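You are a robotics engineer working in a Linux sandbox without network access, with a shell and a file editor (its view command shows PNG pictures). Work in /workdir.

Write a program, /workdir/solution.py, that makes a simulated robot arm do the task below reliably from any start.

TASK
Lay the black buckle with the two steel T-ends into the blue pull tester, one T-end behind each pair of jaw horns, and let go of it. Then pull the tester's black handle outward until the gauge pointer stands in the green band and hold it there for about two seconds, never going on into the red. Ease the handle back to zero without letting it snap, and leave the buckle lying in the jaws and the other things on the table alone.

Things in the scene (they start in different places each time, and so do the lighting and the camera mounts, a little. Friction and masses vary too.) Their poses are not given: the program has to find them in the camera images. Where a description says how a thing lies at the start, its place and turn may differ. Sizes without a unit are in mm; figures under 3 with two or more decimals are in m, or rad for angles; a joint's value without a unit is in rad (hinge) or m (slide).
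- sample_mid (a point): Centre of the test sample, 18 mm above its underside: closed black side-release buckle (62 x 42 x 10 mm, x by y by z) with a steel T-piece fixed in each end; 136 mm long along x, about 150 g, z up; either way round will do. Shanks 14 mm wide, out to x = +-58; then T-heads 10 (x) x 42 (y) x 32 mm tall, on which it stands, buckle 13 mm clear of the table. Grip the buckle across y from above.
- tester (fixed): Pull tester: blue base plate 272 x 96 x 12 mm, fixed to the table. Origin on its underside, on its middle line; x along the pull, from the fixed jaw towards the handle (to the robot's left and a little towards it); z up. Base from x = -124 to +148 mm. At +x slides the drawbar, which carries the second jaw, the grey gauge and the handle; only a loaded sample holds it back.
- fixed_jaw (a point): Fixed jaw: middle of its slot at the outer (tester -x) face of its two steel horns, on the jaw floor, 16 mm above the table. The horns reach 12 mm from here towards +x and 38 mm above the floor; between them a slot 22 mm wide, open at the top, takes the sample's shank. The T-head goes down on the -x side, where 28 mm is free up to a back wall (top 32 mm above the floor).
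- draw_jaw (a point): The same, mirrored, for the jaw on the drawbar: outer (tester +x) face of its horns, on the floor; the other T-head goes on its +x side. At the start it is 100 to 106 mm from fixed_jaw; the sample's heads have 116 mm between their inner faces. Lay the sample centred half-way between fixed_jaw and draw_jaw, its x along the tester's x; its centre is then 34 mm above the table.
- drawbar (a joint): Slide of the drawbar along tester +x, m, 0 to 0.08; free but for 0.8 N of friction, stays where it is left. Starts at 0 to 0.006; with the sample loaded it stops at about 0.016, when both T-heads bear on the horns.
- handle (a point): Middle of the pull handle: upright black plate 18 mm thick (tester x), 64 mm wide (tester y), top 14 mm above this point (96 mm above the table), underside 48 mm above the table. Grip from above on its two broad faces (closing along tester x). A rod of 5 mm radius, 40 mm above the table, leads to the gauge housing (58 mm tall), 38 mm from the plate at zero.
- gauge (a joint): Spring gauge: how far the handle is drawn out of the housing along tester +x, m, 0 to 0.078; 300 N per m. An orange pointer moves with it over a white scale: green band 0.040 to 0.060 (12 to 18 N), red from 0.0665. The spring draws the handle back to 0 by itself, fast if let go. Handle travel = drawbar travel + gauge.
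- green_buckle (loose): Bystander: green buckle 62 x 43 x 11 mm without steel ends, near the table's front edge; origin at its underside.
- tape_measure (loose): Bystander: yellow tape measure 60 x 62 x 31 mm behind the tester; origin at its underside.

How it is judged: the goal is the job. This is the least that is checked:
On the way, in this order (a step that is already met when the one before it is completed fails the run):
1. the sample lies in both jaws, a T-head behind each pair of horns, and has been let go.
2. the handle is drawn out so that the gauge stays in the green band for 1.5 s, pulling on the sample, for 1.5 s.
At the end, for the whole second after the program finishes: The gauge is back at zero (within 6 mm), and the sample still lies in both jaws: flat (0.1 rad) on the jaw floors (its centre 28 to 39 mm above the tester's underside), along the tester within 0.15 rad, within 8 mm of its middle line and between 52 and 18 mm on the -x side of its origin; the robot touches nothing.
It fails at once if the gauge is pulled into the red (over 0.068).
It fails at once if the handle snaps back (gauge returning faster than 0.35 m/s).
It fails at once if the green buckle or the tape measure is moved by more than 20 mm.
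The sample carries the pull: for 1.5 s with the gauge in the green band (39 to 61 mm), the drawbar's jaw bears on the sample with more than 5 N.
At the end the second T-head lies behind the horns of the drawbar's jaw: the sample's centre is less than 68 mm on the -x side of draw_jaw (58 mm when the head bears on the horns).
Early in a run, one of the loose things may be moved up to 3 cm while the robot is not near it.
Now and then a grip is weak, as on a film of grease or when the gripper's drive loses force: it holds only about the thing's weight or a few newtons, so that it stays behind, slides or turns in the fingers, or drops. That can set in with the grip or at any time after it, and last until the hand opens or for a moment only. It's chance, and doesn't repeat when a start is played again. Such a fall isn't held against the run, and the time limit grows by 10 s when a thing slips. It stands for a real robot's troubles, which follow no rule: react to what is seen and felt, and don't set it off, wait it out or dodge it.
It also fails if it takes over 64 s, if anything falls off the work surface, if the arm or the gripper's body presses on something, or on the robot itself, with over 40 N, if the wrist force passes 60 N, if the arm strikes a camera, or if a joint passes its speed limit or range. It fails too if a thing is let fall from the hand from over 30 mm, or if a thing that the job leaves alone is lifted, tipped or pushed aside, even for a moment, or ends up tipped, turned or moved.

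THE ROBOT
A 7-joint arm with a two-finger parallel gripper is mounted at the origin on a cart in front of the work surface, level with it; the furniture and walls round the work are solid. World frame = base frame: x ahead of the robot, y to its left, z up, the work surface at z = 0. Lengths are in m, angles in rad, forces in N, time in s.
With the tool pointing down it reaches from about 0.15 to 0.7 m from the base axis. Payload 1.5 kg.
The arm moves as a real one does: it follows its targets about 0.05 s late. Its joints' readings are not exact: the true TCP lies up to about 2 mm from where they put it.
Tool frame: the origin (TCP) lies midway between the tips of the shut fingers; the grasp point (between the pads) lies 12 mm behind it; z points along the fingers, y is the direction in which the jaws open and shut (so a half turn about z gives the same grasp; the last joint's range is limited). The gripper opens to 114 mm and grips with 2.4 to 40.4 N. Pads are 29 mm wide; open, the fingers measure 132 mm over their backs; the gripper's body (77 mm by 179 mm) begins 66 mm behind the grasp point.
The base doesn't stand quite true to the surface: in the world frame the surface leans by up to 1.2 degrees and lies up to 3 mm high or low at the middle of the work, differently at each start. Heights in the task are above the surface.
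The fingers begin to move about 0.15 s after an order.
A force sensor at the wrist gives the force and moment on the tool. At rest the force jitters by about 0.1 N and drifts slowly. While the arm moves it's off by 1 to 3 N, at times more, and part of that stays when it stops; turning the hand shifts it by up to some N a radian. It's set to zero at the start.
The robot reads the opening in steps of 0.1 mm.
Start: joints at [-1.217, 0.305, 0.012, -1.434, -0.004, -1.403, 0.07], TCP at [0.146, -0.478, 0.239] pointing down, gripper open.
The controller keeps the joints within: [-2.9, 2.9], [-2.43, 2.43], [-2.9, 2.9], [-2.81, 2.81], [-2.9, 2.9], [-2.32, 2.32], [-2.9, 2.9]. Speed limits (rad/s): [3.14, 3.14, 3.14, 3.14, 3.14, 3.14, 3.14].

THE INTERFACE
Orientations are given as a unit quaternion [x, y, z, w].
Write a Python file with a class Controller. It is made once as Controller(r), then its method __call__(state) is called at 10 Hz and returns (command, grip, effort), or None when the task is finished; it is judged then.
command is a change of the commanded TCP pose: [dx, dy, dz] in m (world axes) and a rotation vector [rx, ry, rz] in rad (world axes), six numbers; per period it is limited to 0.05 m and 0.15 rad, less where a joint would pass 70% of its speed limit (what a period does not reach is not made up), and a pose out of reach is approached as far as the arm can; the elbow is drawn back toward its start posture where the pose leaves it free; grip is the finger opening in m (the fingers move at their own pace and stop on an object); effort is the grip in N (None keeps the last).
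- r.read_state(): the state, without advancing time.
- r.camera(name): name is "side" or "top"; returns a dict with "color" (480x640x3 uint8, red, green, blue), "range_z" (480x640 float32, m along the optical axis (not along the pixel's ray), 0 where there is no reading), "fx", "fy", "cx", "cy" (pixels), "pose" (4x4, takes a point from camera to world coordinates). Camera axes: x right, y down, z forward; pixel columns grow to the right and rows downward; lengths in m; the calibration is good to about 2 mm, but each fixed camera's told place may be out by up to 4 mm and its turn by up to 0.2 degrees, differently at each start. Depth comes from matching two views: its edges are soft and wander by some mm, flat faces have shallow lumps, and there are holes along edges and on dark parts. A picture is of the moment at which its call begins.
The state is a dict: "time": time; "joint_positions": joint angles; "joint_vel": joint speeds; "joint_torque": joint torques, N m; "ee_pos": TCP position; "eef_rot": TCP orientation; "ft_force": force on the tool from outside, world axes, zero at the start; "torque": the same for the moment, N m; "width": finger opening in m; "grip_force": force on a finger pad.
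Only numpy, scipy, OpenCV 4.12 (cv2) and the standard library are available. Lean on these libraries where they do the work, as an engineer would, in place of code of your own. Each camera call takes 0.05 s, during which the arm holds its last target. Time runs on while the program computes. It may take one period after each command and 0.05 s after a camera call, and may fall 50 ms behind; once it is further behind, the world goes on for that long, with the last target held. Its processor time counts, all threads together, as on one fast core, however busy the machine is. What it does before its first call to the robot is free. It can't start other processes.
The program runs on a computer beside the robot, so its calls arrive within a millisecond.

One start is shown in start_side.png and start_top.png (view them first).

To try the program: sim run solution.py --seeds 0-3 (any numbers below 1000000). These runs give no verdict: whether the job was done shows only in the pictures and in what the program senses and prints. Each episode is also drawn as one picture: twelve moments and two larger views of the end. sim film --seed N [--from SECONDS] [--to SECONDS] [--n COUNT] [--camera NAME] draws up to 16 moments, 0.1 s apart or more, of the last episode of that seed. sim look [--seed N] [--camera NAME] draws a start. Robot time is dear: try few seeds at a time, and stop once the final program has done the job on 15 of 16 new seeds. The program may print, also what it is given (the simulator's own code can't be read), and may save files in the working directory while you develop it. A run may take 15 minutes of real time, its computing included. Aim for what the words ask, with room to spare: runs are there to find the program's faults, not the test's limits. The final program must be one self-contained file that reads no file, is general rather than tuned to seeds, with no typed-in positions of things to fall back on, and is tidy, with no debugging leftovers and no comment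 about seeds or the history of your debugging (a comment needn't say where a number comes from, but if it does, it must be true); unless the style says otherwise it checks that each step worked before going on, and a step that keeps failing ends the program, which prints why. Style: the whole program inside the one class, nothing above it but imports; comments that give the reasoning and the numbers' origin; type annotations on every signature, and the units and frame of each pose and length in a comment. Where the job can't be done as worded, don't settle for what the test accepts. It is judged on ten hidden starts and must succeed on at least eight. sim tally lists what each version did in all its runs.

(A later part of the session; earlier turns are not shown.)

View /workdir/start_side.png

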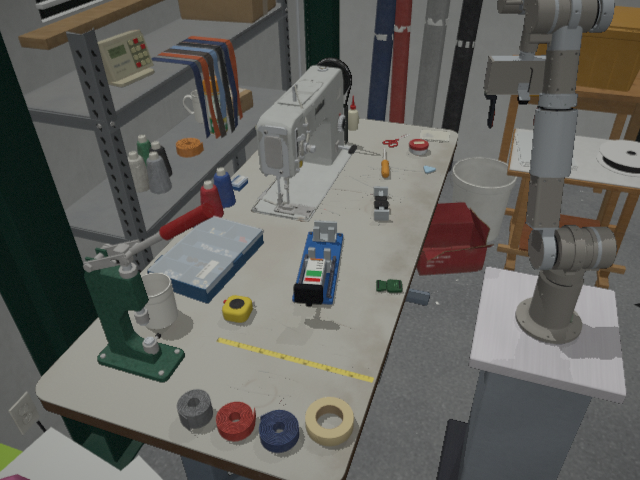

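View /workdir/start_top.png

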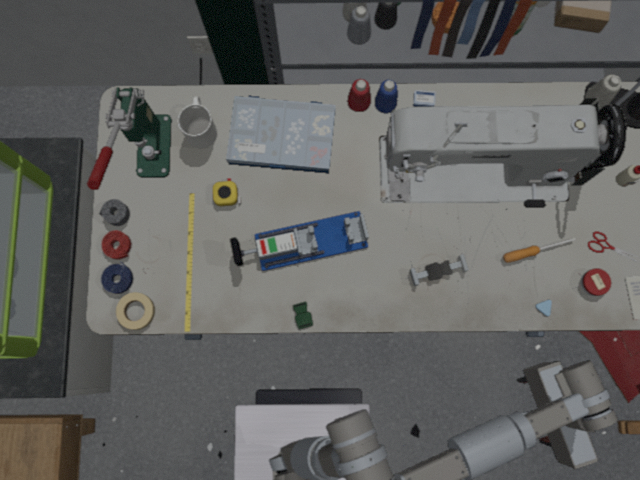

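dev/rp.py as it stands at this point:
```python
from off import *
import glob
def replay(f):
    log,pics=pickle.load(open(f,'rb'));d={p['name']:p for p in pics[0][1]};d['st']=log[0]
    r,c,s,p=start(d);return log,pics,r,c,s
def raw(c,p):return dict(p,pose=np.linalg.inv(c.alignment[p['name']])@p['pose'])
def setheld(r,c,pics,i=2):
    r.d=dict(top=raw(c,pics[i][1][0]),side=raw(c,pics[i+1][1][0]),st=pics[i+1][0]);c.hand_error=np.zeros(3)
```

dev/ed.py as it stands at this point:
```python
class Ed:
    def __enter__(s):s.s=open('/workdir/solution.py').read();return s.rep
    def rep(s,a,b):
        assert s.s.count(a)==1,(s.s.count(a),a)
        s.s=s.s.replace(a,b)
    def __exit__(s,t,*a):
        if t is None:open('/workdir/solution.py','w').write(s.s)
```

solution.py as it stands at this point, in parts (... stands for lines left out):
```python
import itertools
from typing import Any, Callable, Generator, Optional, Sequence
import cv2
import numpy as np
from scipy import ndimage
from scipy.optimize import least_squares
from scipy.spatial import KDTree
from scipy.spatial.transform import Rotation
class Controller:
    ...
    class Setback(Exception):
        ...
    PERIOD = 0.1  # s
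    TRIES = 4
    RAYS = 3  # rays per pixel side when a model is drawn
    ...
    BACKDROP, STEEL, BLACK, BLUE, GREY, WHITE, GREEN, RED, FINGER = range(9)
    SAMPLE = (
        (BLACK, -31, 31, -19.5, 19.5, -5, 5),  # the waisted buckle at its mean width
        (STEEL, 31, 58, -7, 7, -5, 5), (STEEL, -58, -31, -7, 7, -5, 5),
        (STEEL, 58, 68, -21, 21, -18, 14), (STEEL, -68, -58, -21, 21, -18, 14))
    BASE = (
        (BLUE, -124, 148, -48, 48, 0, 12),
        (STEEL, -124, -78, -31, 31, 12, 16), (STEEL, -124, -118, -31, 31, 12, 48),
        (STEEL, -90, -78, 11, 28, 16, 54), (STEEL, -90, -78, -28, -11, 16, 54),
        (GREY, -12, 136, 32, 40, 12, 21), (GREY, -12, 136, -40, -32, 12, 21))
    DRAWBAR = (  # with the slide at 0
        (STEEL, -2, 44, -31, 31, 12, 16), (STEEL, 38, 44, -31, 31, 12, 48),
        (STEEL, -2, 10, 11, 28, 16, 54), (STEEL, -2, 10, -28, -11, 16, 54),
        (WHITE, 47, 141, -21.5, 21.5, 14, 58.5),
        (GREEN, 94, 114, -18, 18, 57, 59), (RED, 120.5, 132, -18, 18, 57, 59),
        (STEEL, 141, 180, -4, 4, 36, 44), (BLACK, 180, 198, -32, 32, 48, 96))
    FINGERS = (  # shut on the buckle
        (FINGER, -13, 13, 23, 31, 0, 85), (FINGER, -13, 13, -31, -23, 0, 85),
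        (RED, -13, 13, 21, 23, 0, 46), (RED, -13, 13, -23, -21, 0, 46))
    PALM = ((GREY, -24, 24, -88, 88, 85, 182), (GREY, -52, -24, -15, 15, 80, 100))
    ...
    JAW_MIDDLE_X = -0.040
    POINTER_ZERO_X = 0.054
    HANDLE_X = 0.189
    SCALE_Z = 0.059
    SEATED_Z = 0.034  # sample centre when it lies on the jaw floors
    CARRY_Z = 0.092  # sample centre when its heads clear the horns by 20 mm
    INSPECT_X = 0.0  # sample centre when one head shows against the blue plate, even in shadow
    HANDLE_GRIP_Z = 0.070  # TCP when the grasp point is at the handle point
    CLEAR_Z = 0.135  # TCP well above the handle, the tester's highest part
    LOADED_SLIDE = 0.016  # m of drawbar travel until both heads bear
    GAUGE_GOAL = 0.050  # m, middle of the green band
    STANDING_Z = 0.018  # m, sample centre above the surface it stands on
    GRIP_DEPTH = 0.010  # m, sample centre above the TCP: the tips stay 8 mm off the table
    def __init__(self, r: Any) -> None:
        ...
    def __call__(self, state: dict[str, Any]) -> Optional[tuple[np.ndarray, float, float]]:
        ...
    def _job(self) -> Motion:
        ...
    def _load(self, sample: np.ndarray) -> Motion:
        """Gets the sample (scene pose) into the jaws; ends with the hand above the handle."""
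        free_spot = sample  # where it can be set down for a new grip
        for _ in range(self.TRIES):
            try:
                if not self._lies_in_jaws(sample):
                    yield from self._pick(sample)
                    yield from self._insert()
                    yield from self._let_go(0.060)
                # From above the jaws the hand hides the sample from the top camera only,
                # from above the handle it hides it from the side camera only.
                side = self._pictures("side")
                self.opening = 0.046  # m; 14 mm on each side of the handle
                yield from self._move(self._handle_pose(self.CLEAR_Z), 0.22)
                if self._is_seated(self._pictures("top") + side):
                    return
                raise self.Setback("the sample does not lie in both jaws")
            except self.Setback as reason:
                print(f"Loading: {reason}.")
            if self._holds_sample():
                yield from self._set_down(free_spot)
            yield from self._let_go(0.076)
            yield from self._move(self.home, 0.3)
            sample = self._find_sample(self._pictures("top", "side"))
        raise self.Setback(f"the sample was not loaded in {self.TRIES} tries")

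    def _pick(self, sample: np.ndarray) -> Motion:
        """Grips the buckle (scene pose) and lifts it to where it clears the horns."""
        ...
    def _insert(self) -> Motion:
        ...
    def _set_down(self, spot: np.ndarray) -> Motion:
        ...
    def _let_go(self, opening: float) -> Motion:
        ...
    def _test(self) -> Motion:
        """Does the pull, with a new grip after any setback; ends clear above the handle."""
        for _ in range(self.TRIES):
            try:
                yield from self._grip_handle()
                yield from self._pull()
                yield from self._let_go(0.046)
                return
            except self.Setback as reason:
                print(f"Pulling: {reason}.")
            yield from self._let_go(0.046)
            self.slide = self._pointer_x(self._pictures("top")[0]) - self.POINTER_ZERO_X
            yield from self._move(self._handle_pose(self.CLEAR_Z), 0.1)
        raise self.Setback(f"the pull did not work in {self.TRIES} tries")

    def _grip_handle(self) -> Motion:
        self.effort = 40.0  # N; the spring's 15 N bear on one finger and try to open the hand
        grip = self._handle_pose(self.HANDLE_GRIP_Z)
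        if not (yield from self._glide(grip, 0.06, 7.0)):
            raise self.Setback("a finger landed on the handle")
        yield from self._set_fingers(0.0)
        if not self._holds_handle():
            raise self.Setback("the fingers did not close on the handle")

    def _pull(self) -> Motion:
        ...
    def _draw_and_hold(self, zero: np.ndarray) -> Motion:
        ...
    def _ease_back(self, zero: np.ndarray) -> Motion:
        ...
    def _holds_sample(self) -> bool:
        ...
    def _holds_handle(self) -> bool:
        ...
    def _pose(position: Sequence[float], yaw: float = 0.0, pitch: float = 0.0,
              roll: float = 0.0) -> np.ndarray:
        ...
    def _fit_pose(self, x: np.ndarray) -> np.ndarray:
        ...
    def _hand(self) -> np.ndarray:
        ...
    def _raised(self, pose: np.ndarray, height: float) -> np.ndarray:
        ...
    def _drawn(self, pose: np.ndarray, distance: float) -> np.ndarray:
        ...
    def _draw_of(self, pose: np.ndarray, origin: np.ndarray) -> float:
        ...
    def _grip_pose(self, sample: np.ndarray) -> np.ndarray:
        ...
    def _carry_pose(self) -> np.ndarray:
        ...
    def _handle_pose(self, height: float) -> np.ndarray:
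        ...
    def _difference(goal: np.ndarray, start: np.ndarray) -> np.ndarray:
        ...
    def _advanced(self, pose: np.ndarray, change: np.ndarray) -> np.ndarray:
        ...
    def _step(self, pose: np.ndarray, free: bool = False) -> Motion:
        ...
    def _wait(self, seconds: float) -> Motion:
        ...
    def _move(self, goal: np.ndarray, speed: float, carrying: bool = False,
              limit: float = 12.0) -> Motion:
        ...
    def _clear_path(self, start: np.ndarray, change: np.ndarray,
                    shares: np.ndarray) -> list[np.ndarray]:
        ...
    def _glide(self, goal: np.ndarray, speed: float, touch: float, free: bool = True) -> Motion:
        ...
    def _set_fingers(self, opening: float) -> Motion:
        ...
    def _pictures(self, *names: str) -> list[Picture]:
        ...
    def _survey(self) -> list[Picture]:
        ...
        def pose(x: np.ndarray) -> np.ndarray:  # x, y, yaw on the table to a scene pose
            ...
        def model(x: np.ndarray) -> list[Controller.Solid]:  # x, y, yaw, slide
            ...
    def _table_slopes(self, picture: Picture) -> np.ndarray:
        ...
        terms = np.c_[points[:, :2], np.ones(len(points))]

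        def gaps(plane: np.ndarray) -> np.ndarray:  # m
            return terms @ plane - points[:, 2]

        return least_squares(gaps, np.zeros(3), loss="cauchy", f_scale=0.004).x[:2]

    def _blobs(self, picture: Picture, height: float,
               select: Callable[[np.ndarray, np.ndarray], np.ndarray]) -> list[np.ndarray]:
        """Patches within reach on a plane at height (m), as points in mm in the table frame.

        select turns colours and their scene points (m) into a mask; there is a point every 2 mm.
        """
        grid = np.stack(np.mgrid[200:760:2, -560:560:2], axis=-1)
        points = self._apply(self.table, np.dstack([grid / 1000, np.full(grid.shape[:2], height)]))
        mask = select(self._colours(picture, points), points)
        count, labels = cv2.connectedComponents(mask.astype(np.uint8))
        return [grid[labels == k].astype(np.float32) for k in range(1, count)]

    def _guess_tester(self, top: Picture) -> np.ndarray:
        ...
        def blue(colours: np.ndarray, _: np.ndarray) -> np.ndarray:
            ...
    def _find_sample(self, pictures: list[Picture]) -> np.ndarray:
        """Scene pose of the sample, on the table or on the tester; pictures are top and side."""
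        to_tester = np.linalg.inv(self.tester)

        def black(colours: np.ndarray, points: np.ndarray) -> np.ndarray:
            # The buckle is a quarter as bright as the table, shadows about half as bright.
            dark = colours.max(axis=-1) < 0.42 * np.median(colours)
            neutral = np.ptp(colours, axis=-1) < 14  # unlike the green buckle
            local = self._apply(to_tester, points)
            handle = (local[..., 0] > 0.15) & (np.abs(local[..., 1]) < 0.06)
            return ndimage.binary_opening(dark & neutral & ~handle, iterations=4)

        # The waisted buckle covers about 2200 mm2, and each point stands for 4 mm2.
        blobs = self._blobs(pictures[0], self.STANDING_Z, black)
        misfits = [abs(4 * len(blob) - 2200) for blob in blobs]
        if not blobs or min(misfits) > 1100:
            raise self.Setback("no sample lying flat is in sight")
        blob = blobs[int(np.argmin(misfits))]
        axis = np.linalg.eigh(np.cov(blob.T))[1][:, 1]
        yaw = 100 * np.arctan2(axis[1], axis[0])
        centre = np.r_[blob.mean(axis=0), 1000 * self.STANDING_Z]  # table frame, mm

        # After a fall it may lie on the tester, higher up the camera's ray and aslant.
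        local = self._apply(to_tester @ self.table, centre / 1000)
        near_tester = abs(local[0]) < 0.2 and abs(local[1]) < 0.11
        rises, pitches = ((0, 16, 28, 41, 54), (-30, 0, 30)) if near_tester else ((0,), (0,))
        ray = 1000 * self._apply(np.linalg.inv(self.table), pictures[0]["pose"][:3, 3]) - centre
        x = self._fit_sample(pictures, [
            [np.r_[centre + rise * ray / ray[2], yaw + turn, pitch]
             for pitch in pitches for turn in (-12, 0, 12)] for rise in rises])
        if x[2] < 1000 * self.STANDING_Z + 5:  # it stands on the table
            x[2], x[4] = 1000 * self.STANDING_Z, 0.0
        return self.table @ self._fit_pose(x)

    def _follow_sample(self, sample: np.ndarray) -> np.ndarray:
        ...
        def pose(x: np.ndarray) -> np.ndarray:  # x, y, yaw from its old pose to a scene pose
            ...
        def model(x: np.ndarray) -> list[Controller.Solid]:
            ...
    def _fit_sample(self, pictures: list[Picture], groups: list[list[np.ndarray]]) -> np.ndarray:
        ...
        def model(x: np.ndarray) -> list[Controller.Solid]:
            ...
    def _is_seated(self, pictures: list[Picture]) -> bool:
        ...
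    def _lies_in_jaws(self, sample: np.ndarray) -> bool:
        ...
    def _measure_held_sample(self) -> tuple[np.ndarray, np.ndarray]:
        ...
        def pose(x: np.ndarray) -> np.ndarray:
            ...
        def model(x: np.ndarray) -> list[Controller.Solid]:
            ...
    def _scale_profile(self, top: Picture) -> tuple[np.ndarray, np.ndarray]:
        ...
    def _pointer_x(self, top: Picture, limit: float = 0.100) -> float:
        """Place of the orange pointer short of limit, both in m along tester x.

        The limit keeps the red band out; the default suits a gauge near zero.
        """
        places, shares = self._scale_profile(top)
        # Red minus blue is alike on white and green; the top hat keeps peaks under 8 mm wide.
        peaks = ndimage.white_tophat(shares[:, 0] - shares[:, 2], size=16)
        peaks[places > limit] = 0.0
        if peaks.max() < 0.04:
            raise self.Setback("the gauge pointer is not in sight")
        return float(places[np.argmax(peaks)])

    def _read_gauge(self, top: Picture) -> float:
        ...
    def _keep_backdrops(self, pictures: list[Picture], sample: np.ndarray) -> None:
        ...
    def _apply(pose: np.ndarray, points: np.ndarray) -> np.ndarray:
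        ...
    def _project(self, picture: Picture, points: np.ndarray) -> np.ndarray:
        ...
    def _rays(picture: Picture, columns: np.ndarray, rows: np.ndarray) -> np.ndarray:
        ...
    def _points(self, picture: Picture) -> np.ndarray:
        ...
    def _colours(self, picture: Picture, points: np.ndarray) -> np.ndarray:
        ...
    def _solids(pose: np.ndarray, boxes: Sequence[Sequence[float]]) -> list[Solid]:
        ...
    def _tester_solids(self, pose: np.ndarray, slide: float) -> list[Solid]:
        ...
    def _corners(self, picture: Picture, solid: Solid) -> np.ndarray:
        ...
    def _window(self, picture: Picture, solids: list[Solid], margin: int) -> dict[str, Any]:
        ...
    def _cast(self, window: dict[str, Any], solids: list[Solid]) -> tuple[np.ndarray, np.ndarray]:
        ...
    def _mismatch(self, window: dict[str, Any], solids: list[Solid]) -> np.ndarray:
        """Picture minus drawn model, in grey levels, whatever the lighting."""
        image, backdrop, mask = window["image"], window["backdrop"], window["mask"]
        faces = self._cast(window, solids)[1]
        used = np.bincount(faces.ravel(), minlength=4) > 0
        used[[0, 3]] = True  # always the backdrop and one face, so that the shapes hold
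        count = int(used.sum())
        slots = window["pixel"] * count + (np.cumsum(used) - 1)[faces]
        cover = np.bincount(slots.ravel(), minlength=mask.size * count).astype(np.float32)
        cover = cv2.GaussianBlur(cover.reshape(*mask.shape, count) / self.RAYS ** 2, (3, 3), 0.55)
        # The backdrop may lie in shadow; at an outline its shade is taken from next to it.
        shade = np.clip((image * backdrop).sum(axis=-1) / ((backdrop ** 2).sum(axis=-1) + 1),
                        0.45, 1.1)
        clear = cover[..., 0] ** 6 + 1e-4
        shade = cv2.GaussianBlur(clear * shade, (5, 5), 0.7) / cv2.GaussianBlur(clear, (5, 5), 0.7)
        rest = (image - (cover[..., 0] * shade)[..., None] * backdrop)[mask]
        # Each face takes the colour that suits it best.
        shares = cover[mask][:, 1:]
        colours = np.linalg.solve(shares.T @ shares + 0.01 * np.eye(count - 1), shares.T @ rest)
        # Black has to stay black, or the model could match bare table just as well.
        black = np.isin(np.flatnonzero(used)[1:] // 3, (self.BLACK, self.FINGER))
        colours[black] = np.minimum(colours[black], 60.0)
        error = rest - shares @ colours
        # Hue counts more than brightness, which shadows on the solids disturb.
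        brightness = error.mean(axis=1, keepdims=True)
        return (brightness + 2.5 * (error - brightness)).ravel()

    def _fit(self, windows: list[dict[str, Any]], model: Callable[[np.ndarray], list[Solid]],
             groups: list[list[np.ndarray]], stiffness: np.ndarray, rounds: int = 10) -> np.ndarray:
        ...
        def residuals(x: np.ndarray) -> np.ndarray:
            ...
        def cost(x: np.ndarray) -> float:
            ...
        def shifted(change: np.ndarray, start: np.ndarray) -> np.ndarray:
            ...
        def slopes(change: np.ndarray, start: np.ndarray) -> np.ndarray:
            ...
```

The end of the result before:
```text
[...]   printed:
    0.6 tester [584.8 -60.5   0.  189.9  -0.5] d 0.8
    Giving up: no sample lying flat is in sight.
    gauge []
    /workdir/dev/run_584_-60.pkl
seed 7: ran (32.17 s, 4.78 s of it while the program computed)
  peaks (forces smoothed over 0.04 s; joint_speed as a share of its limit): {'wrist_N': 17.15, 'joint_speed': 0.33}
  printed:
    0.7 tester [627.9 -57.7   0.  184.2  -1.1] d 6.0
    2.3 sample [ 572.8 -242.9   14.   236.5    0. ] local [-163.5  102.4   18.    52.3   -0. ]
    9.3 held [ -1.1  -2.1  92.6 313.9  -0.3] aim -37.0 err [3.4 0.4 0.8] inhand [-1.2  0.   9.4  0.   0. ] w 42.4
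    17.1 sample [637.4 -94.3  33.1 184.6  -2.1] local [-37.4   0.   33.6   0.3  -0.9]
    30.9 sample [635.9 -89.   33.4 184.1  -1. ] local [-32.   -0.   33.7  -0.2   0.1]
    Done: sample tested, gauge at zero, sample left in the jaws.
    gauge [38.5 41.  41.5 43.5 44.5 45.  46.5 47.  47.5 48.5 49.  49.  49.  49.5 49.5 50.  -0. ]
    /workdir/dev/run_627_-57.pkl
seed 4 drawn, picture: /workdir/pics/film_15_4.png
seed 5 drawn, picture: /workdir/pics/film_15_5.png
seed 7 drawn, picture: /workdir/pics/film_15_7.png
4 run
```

```bash
cd /workdir/dev; cat > t3.py <<'E'
from rp import *
import cv2
from scipy import ndimage
out=[]
for f,i in(('run_561_-39.pkl',5),('run_584_-60.pkl',0),('run_561_-39.pkl',0)):
    log,pics=pickle.load(open(f,'rb'));d={p['name']:p for p in pics[0][1]};d['st']=log[0];c=Controller(R(d));c._survey()
    p=pics[i][1][0];keep=[]
    def sel(col,pts):
        L=np.median(col);m=(col.max(-1)<.42*L)&(np.ptp(col,axis=-1)<14);o=ndimage.binary_opening(m,iterations=4);keep.append((col,m,o));print(L);return o
    for b in c._blobs(p,.018,sel):print(b.mean(0),len(b)*4,keep[0][0][int((b.mean(0)[0]-200)/2),int((b.mean(0)[1]+560)/2)])
    col,m,o=keep[0];out.append(np.hstack([col[::-1,::-1,::-1],np.dstack([m*100+o*155]*3)[::-1,::-1]]).astype('u1'))
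cv2.imwrite('a.png',cv2.resize(np.vstack(out),None,fx=1.7,fy=1.7))
E
python3 t3.py
```

View /workdir/dev/a.png

```text
139.0
[258.3 476.1] 2352 [54. 53. 51.]
[512.4 257.5] 336 [44. 41. 40.]
[553.9 112.6] 1488 [45. 42. 39.]
[575.  -74.5] 1680 [44. 43. 42.]
[566.3 180.6] 660 [49. 46. 44.]
[657.3 184.3] 548 [53. 53. 49.]
[ 716.  -538.5] 2092 [46. 47. 46.]
[ 745.9 -229.3] 408 [50. 48. 46.]
[ 749.7 -375.8] 612 [54. 54. 51.]
130.0
[ 210.9 -544.3] 592 [46. 44. 43.]
141.0
[ 216.1 -542.6] 1080 [36. 35. 32.]
[257.3 479.2] 3132 [53. 52. 50.]
[ 389.7 -233. ] 1692 [40. 41. 37.]
[516.2 150. ] 1168 [35. 33. 36.]
[657.3 184.3] 548 [52. 51. 49.]
[ 723.8 -536.5] 3236 [48. 47. 45.]
[ 746.6 -230.4] 456 [53. 53. 53.]
[ 749.6 -379.7] 844 [54. 53. 53.]
```

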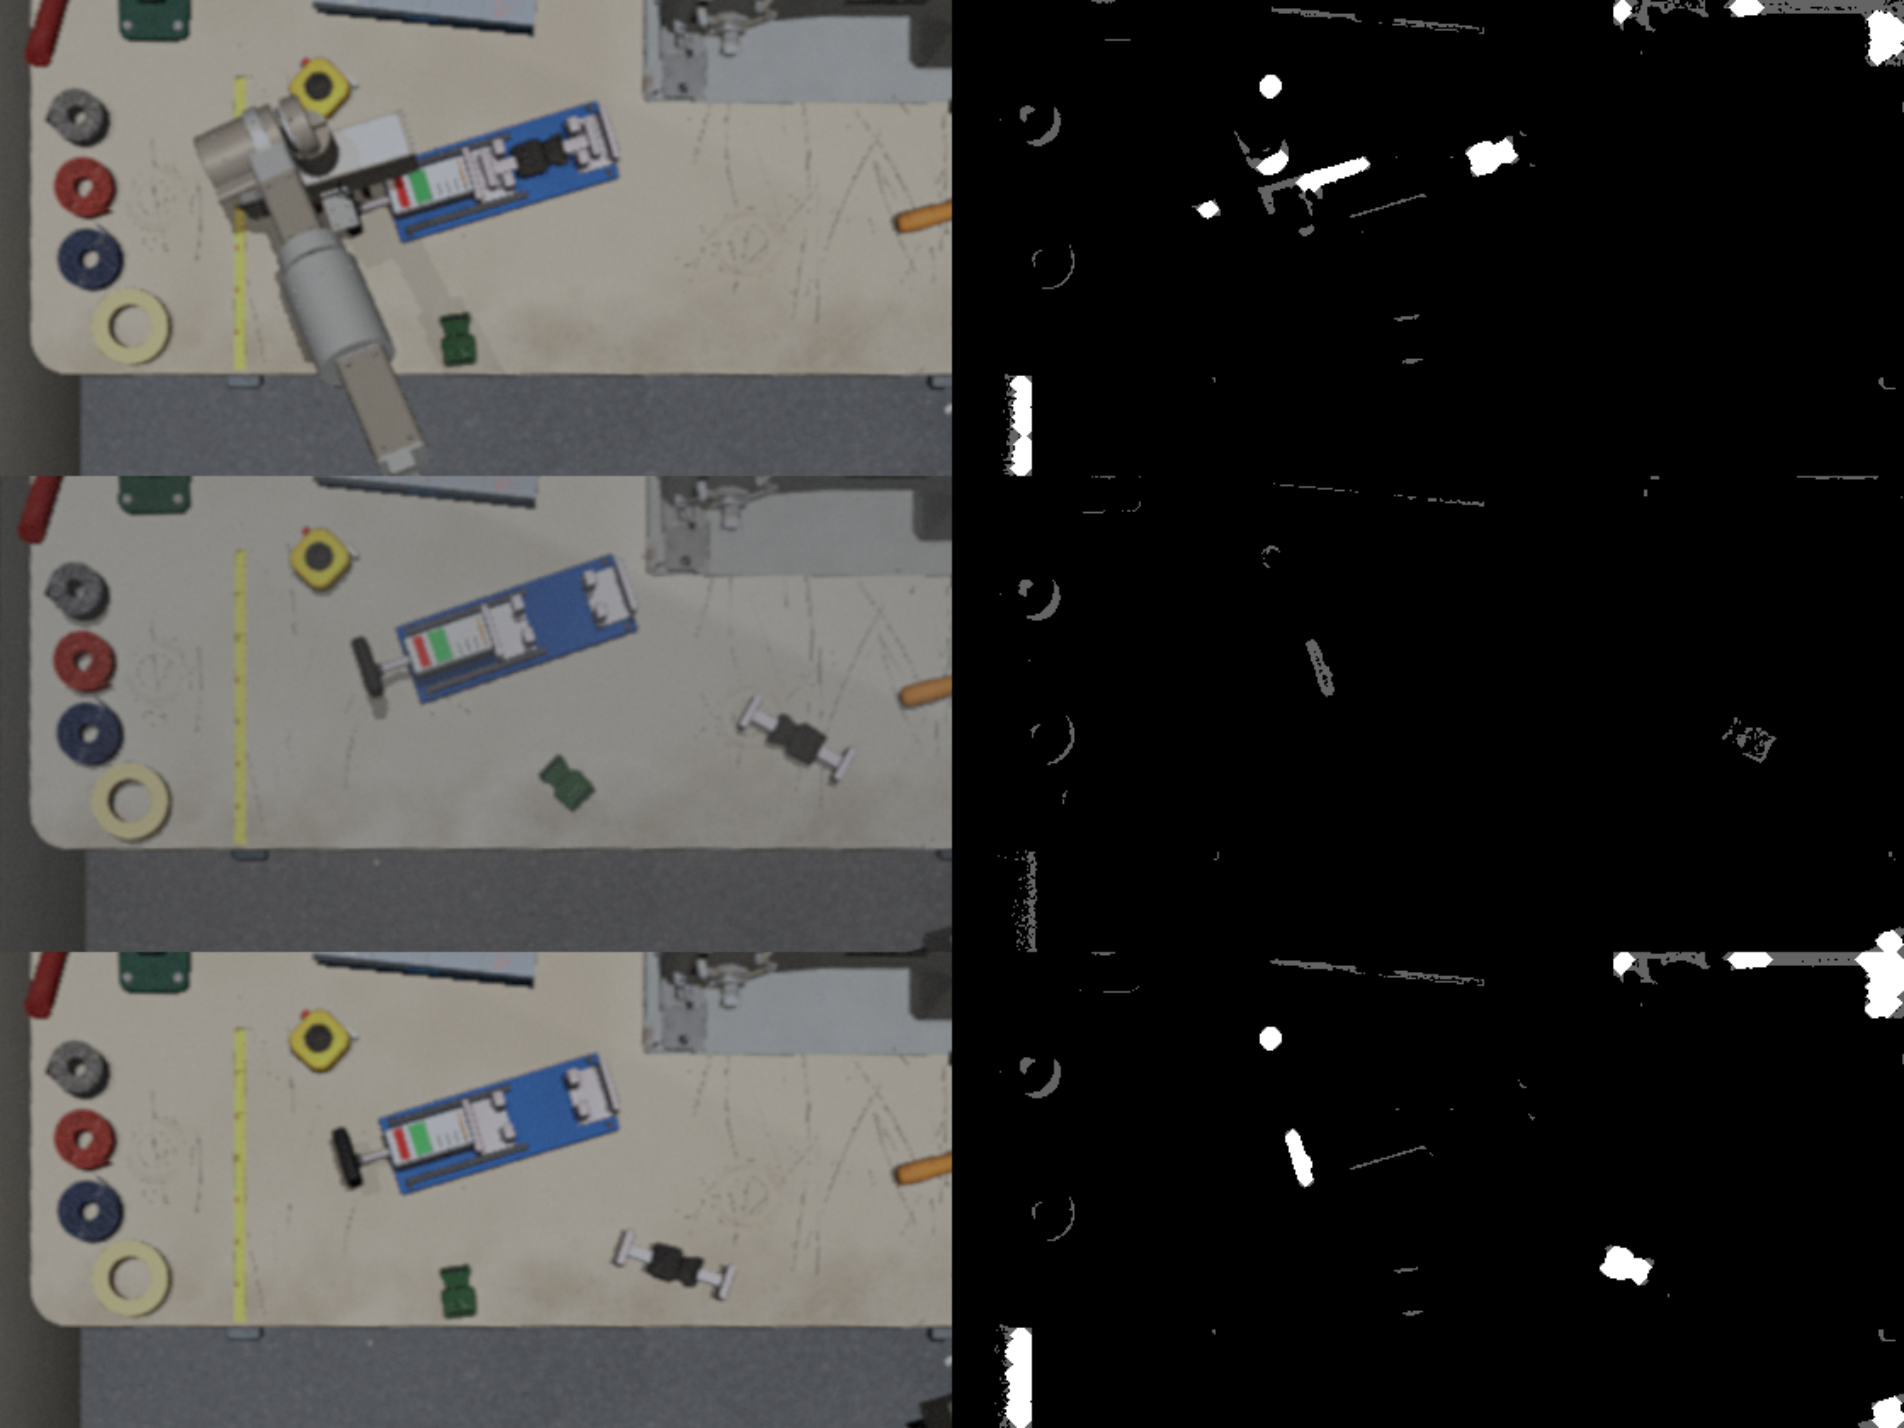

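```bash
cd /workdir/dev; python3 - <<'E'
from ed import Ed
s=open('/workdir/solution.py').read()
def between(a,b):i=s.index(a);return s[i:s.index(b,i)]
with Ed() as rep:
    rep(between('    def _blobs(','        # After a fall it may lie'),'''    def _overhead(self, top: Picture, height: float) -> tuple[np.ndarray, np.ndarray]:
        """A 2 mm grid over the arm's reach (mm, table frame) and its colours at height (m)."""
        grid = np.stack(np.mgrid[200:760:2, -560:560:2], axis=-1).astype(np.float32)
        points = self._apply(self.table, np.dstack([grid / 1000, np.full(grid.shape[:2], height)]))
        return grid, self._colours(top, points)

    def _guess_tester(self, top: Picture) -> np.ndarray:
        """Rough x, y, z (mm) and yaw (0.01 rad) of the tester on the table, by its blue plate."""
        grid, colours = self._overhead(top, 0.006)
        blue = colours[..., 2] - colours[..., 0] > 0.13 * colours.sum(axis=-1) + 5
        labels, count = ndimage.label(ndimage.binary_closing(blue, iterations=3))
        for label in range(1, count + 1):
            centre, (length, width), degrees = cv2.minAreaRect(grid[labels == label])
            if abs(max(length, width) - 272) < 25 and abs(min(length, width) - 96) < 15:
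                yaw = np.radians(degrees + 90 * (length < width)) % np.pi  # +x is to the left
                # The plate's middle is 12 mm along x from the origin.
                return np.r_[centre - 12 * np.array([np.cos(yaw), np.sin(yaw)]), 0, 100 * yaw]
        raise self.Setback("the tester is not in sight")

    def _guess_sample(self, top: Picture) -> tuple[np.ndarray, float]:
        """Rough centre (mm, table frame, at standing height) and yaw (0.01 rad) of the sample.

        It is the one colourless patch of the buckle's size that is darker than all round it.
        """
        grid, colours = self._overhead(top, self.STANDING_Z)
        colours = cv2.GaussianBlur(colours, (5, 5), 1.0)
        # Logarithms make contrasts independent of the light; colour counts against being black.
        bright = np.log(colours.max(axis=-1) + 10)
        unblack = np.log(colours.max(axis=-1) + 1.5 * np.ptp(colours, axis=-1) + 10)
        # Probes in mm in the sample frame: on the buckle; on the shanks and beside the buckle.
        inner = np.array(list(itertools.product((-21, 0, 21), (-9, 9))))
        outer = np.array([(-44, 0), (44, 0), *itertools.product((-18, 18), (-30, 30))])

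        def kernel(probes: np.ndarray, yaw: float) -> np.ndarray:  # mm, rad
            cells = np.rint(probes @ self._pose([0, 0, 0], yaw)[:2, :2].T / 2).astype(int) + 23
            result = np.zeros((47, 47), np.uint8)
            result[tuple(cells.T)] = 1
            return result

        yaws = np.linspace(0, np.pi, 18, endpoint=False)
        contrast = np.array([cv2.erode(bright, kernel(outer, yaw))
                             - cv2.dilate(unblack, kernel(inner, yaw)) for yaw in yaws])
        best = np.unravel_index(np.argmax(contrast), contrast.shape)
        if contrast[best] < 0.1:
            raise self.Setback("no sample lying flat is in sight")
        # The probes fit with some play, so take the middle of the poses that suit them.
        turns, rows, columns = np.nonzero(contrast > contrast[best] / 2)
        near = np.hypot(rows - best[1], columns - best[2]) < 10
        centre = grid[rows[near], columns[near]].mean(axis=0)
        yaw = np.angle(np.exp(2j * yaws[turns[near]]).sum()) / 2
        return np.r_[centre, 1000 * self.STANDING_Z], 100 * yaw

    def _find_sample(self, pictures: list[Picture]) -> np.ndarray:
        """Scene pose of the sample, on the table or on the tester; pictures are top and side."""
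        centre, yaw = self._guess_sample(pictures[0])
''')
    rep("self._apply(to_tester @ self.table, centre / 1000)","self._apply(np.linalg.inv(self.tester) @ self.table, centre / 1000)")
    rep("np.minimum(colours[black], 60.0)","np.minimum(colours[black], 65.0)")
    rep('''                if not self._lies_in_jaws(sample):
                    yield from self._pick(sample)
                    yield from self._insert()
                    yield from self._let_go(0.060)
''','''                yield from self._pick(sample)
                yield from self._insert()
                yield from self._let_go(0.060)
''')
    rep('''                self.opening = 0.046  # m; 14 mm on each side of the handle
                yield from self._move(self._handle_pose(self.CLEAR_Z), 0.22)
''','''                yield from self._go_above_handle()
''')
    rep('''            sample = self._find_sample(self._pictures("top", "side"))
''','''            sample = self._find_sample(self._pictures("top", "side"))
            if self._lies_in_jaws(sample):  # it fell into place
                yield from self._go_above_handle()
                return
''')
    rep('''            yield from self._move(self._handle_pose(self.CLEAR_Z), 0.1)
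''','''            yield from self._go_above_handle()
''')
    rep('''    def _grip_handle(self)''','''    def _go_above_handle(self) -> Motion:
        self.opening = 0.046  # m; leaves 14 mm on each side of the handle
        yield from self._move(self._handle_pose(self.CLEAR_Z), 0.25)

    def _grip_handle(self)''')
E
cd ..; for s in $(seq 100 129); do sim look --seed $s --camera top; done | tail -2; ls pics | head -20
```

```text
picture: /workdir/pics/look_29.png
picture: /workdir/pics/look_30.png
film_11_0.png
film_11_1.png
film_11_2.png
film_11_3.png
film_15_4.png
film_15_5.png
film_15_7.png
film_7_1.png
look_1.png
look_10.png
look_11.png
look_12.png
look_13.png
look_14.png
look_15.png
look_16.png
look_17.png
look_18.png
look_19.png
look_2.png
```

```bash
cd /workdir/dev; cat > t4.py <<'E'
from rp import *
import cv2,re
src=open('/workdir/solution.py').read().replace("        if contrast[best] < 0.1:","        z=contrast.max(0).copy();z[max(best[1]-25,0):best[1]+25,max(best[2]-25,0):best[2]+25]=-9;self.dbg=(contrast[best],z.max())\n        if contrast[best] < 0.1:").replace("        if peaks.max() < 0.04","        self.pk=peaks.max()\n        if peaks.max() < 0.04")
ns={};exec(src,ns);C=ns['Controller']
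d=pickle.load(open('cap0.pkl','rb'));out=[]
for i in range(1,31):
    im=cv2.imread(f'../pics/look_{i}.png')[...,::-1].copy();assert im.shape==(480,640,3),im.shape
    c=C(R(d));p=dict(d['top'][0],color=im,name='top');g=c._guess_tester(p);x,y=c._guess_sample(p);print(i,g,x,round(y),np.array(c.dbg)*100)
    for T,l in((c._fit_pose(g),.124),(c._fit_pose(np.r_[x,y]),.068)):
        a,b=c._project(p,c._apply(T,np.array([[-l,0,0],[l,0,0]]))).round().astype(int).tolist();cv2.line(im,a,b,(255,0,255))
    out.append(im[160:350,180:530,::-1])
cv2.imwrite('a.png',np.vstack([np.hstack(out[i:i+5]) for i in range(0,30,5)]))
for f in sorted(glob.glob('run_*.pkl')+glob.glob('old/run_*.pkl')):
    log,pics=pickle.load(open(f,'rb'));d={p['name']:p for p in pics[0][1]};d['st']=log[0];c=C(R(d));p=c._survey();x,y=c._guess_sample(p[0]);s=c._find_sample(p);c._keep_backdrops(p,s);c._read_gauge(p[0]);print(f,show(s)[[0,1,3]]-[x[0],x[1],y],np.array(c.dbg)*100,'peak %.2f'%c.pk)
    if len(pics)>5:x,y=c._guess_sample(pics[5][1][0]);print('    seat',show(np.linalg.inv(c.tester)@c.table@c._fit_pose(np.r_[x,y])),np.array(c.dbg)*100)
    if len(pics)>8 and len(pics[8][1])==1:
        try:print('    pull',c._read_gauge(pics[8][1][0]),c.pk)
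        except Exception as e:print(e)
E
OMP_NUM_THREADS=1 python3 t4.py
```

View /workdir/dev/a.png

```text
1 [447.3  23.9   0.  183.9] [ 509.4 -313.3   18. ] 2 [60.  55.9]
2 [551.8  98.3   0.  193.8] [ 396.9 -357.    18. ] -49 [103.8  61. ]
3 [581.6   1.8   0.  188.3] [ 412.7 -314.6   18. ] -109 [75.4 51.4]
4 [537.3 -60.4   0.  207.3] [ 374.5 -261.5   18. ] 105 [107.4  53.7]
5 [558.4  52.5   0.  179.2] [ 407.  -256.6   18. ] -130 [103.  65.]
6 [526.    0.1   0.  196.1] [ 495.1 -290.2   18. ] 103 [108.6  56.3]
7 [537.9  61.1   0.  191.4] [ 440.9 -355.1   18. ] 151 [89.  40.4]
8 [548.8  97.8   0.  204.2] [ 511.5 -278.9   18. ] -120 [105.   43.6]
9 [477.8 -69.8   0.  184.7] [ 405.7 -314.8   18. ] 3 [105.3  49.8]
10 [478.3 -49.2   0.  186.4] [ 361.9 -317.3   18. ] 4 [106.9  59.4]
11 [556.2 104.4   0.  189.7] [ 497.3 -278.2   18. ] 83 [102.1  50.1]
12 [475.3  27.2   0.  201.8] [ 491.4 -291.5   18. ] -85 [80.1 55.2]
13 [476.4  75.1   0.  175.2] [ 443.5 -297.    18. ] 100 [104.   41.6]
14 [558.8 -37.    0.  194.5] [ 398.  -137.9   18. ] -46 [90.4 44.4]
15 [527.9   4.4   0.  199.9] [ 405.3 -355.8   18. ] 151 [107.4  48.2]
16 [ 560.5 -115.7    0.   205.8] [ 384.6 -269.4   18. ] 10 [105.8  51.5]
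17 [555.8  43.5   0.  207.7] [ 204.5 -555.9   18. ] -84 [46.3 37.6]
18 [464.7 -66.4   0.  185.1] [207.5 555.7  18. ] 36 [71.7 71.1]
19 [593.9 -37.5   0.  179.8] [ 478.2 -409.5   18. ] -64 [111.2  56.7]
20 [542.1 146.4   0.  181.6] [ 393.3 -314.9   18. ] 82 [98.8 53.3]
21 [543.5  35.8   0.  199.7] [ 404.3 -308.    18. ] -56 [109.9  69.4]
22 [533.5  32.5   0.  208.1] [ 449.  -195.5   18. ] -120 [76.8 54.7]
23 [587.7  71.7   0.  183.4] [ 530.6 -339.5   18. ] 14 [65.5 37.2]
24 [548.2  34.    0.  178.5] [ 442.5 -256.7   18. ] -82 [71.5 54.6]
25 [487.7 -21.8   0.  194.1] [ 376.8 -293.1   18. ] 11 [103.1  64.1]
26 [570.4  60.5   0.  178.8] [754.2 122.4  18. ] 147 [68.  62.6]
27 [577.5 163.6   0.  213.3] [ 523.1 -255.2   18. ] -147 [109.3  52.9]
28 [569.2 -51.3   0.  209.8] [ 482.8 -241.8   18. ] 12 [88.5 62.2]
29 [594.5 -48.1   0.  191.4] [ 556.7 -290.9   18. ] -90 [104.1  68.9]
30 [468.4  -4.2   0.  205.8] [ 492.5 -179.1   18. ] 27 [100.3  56.1]
old/run_505_-34.pkl [ 0.6  0.3 -4.4] [99.2 60.7] peak 0.10
    seat [ -40.9   -2.    18.  -313.9   -0. ] [90.5 60.2]
    pull 0.040999999999999995 0.13797967
old/run_505_87.pkl [0.3 1.1 2.3] [100.2  58.5] peak 0.09
    seat [  15.9 -261.3   18.   -21.7   -0. ] [56.1 42. ]
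    pull 0.03949999999999999 0.12145436
old/run_595_-46.pkl [ 0.1  0.4 -1.7] [104.5  45.9] peak 0.08
    seat [ -37.6   -1.5   18.  -312.4   -0. ] [97.  42.2]
old/run_597_60.pkl [-1.3 -0.4 -2.8] [104.1  58.6] peak 0.07
    seat [ -41.4   -3.4   18.  -311.6   -0. ] [94.3 58.5]
    pull 0.039999999999999994 0.12558115
run_561_-39.pkl [-0.  -0.3  0.5] [100.3  81.6] peak 0.07
    seat [ -40.6   -2.4   18.  -311.9    0. ] [95.7 79.7]
    pull -4.163336342344337e-17 0.072268814
run_584_-60.pkl [0.7 0.4 2.9] [74.6 58.1] peak 0.06
run_588_36.pkl [0.2 0.1 2. ] [105.9  63.3] peak 0.06
    seat [ -38.8   -2.2   18.  -313.8    0. ] [102.3  64.3]
    pull 0.03849999999999999 0.08348405
run_627_-57.pkl [-0.3 -0.1  0.5] [111.7  78.3] peak 0.07
    seat [ -39.5   -2.7   18.  -314.     0. ] [99.  79.2]
    pull 0.040999999999999995 0.11015171
```

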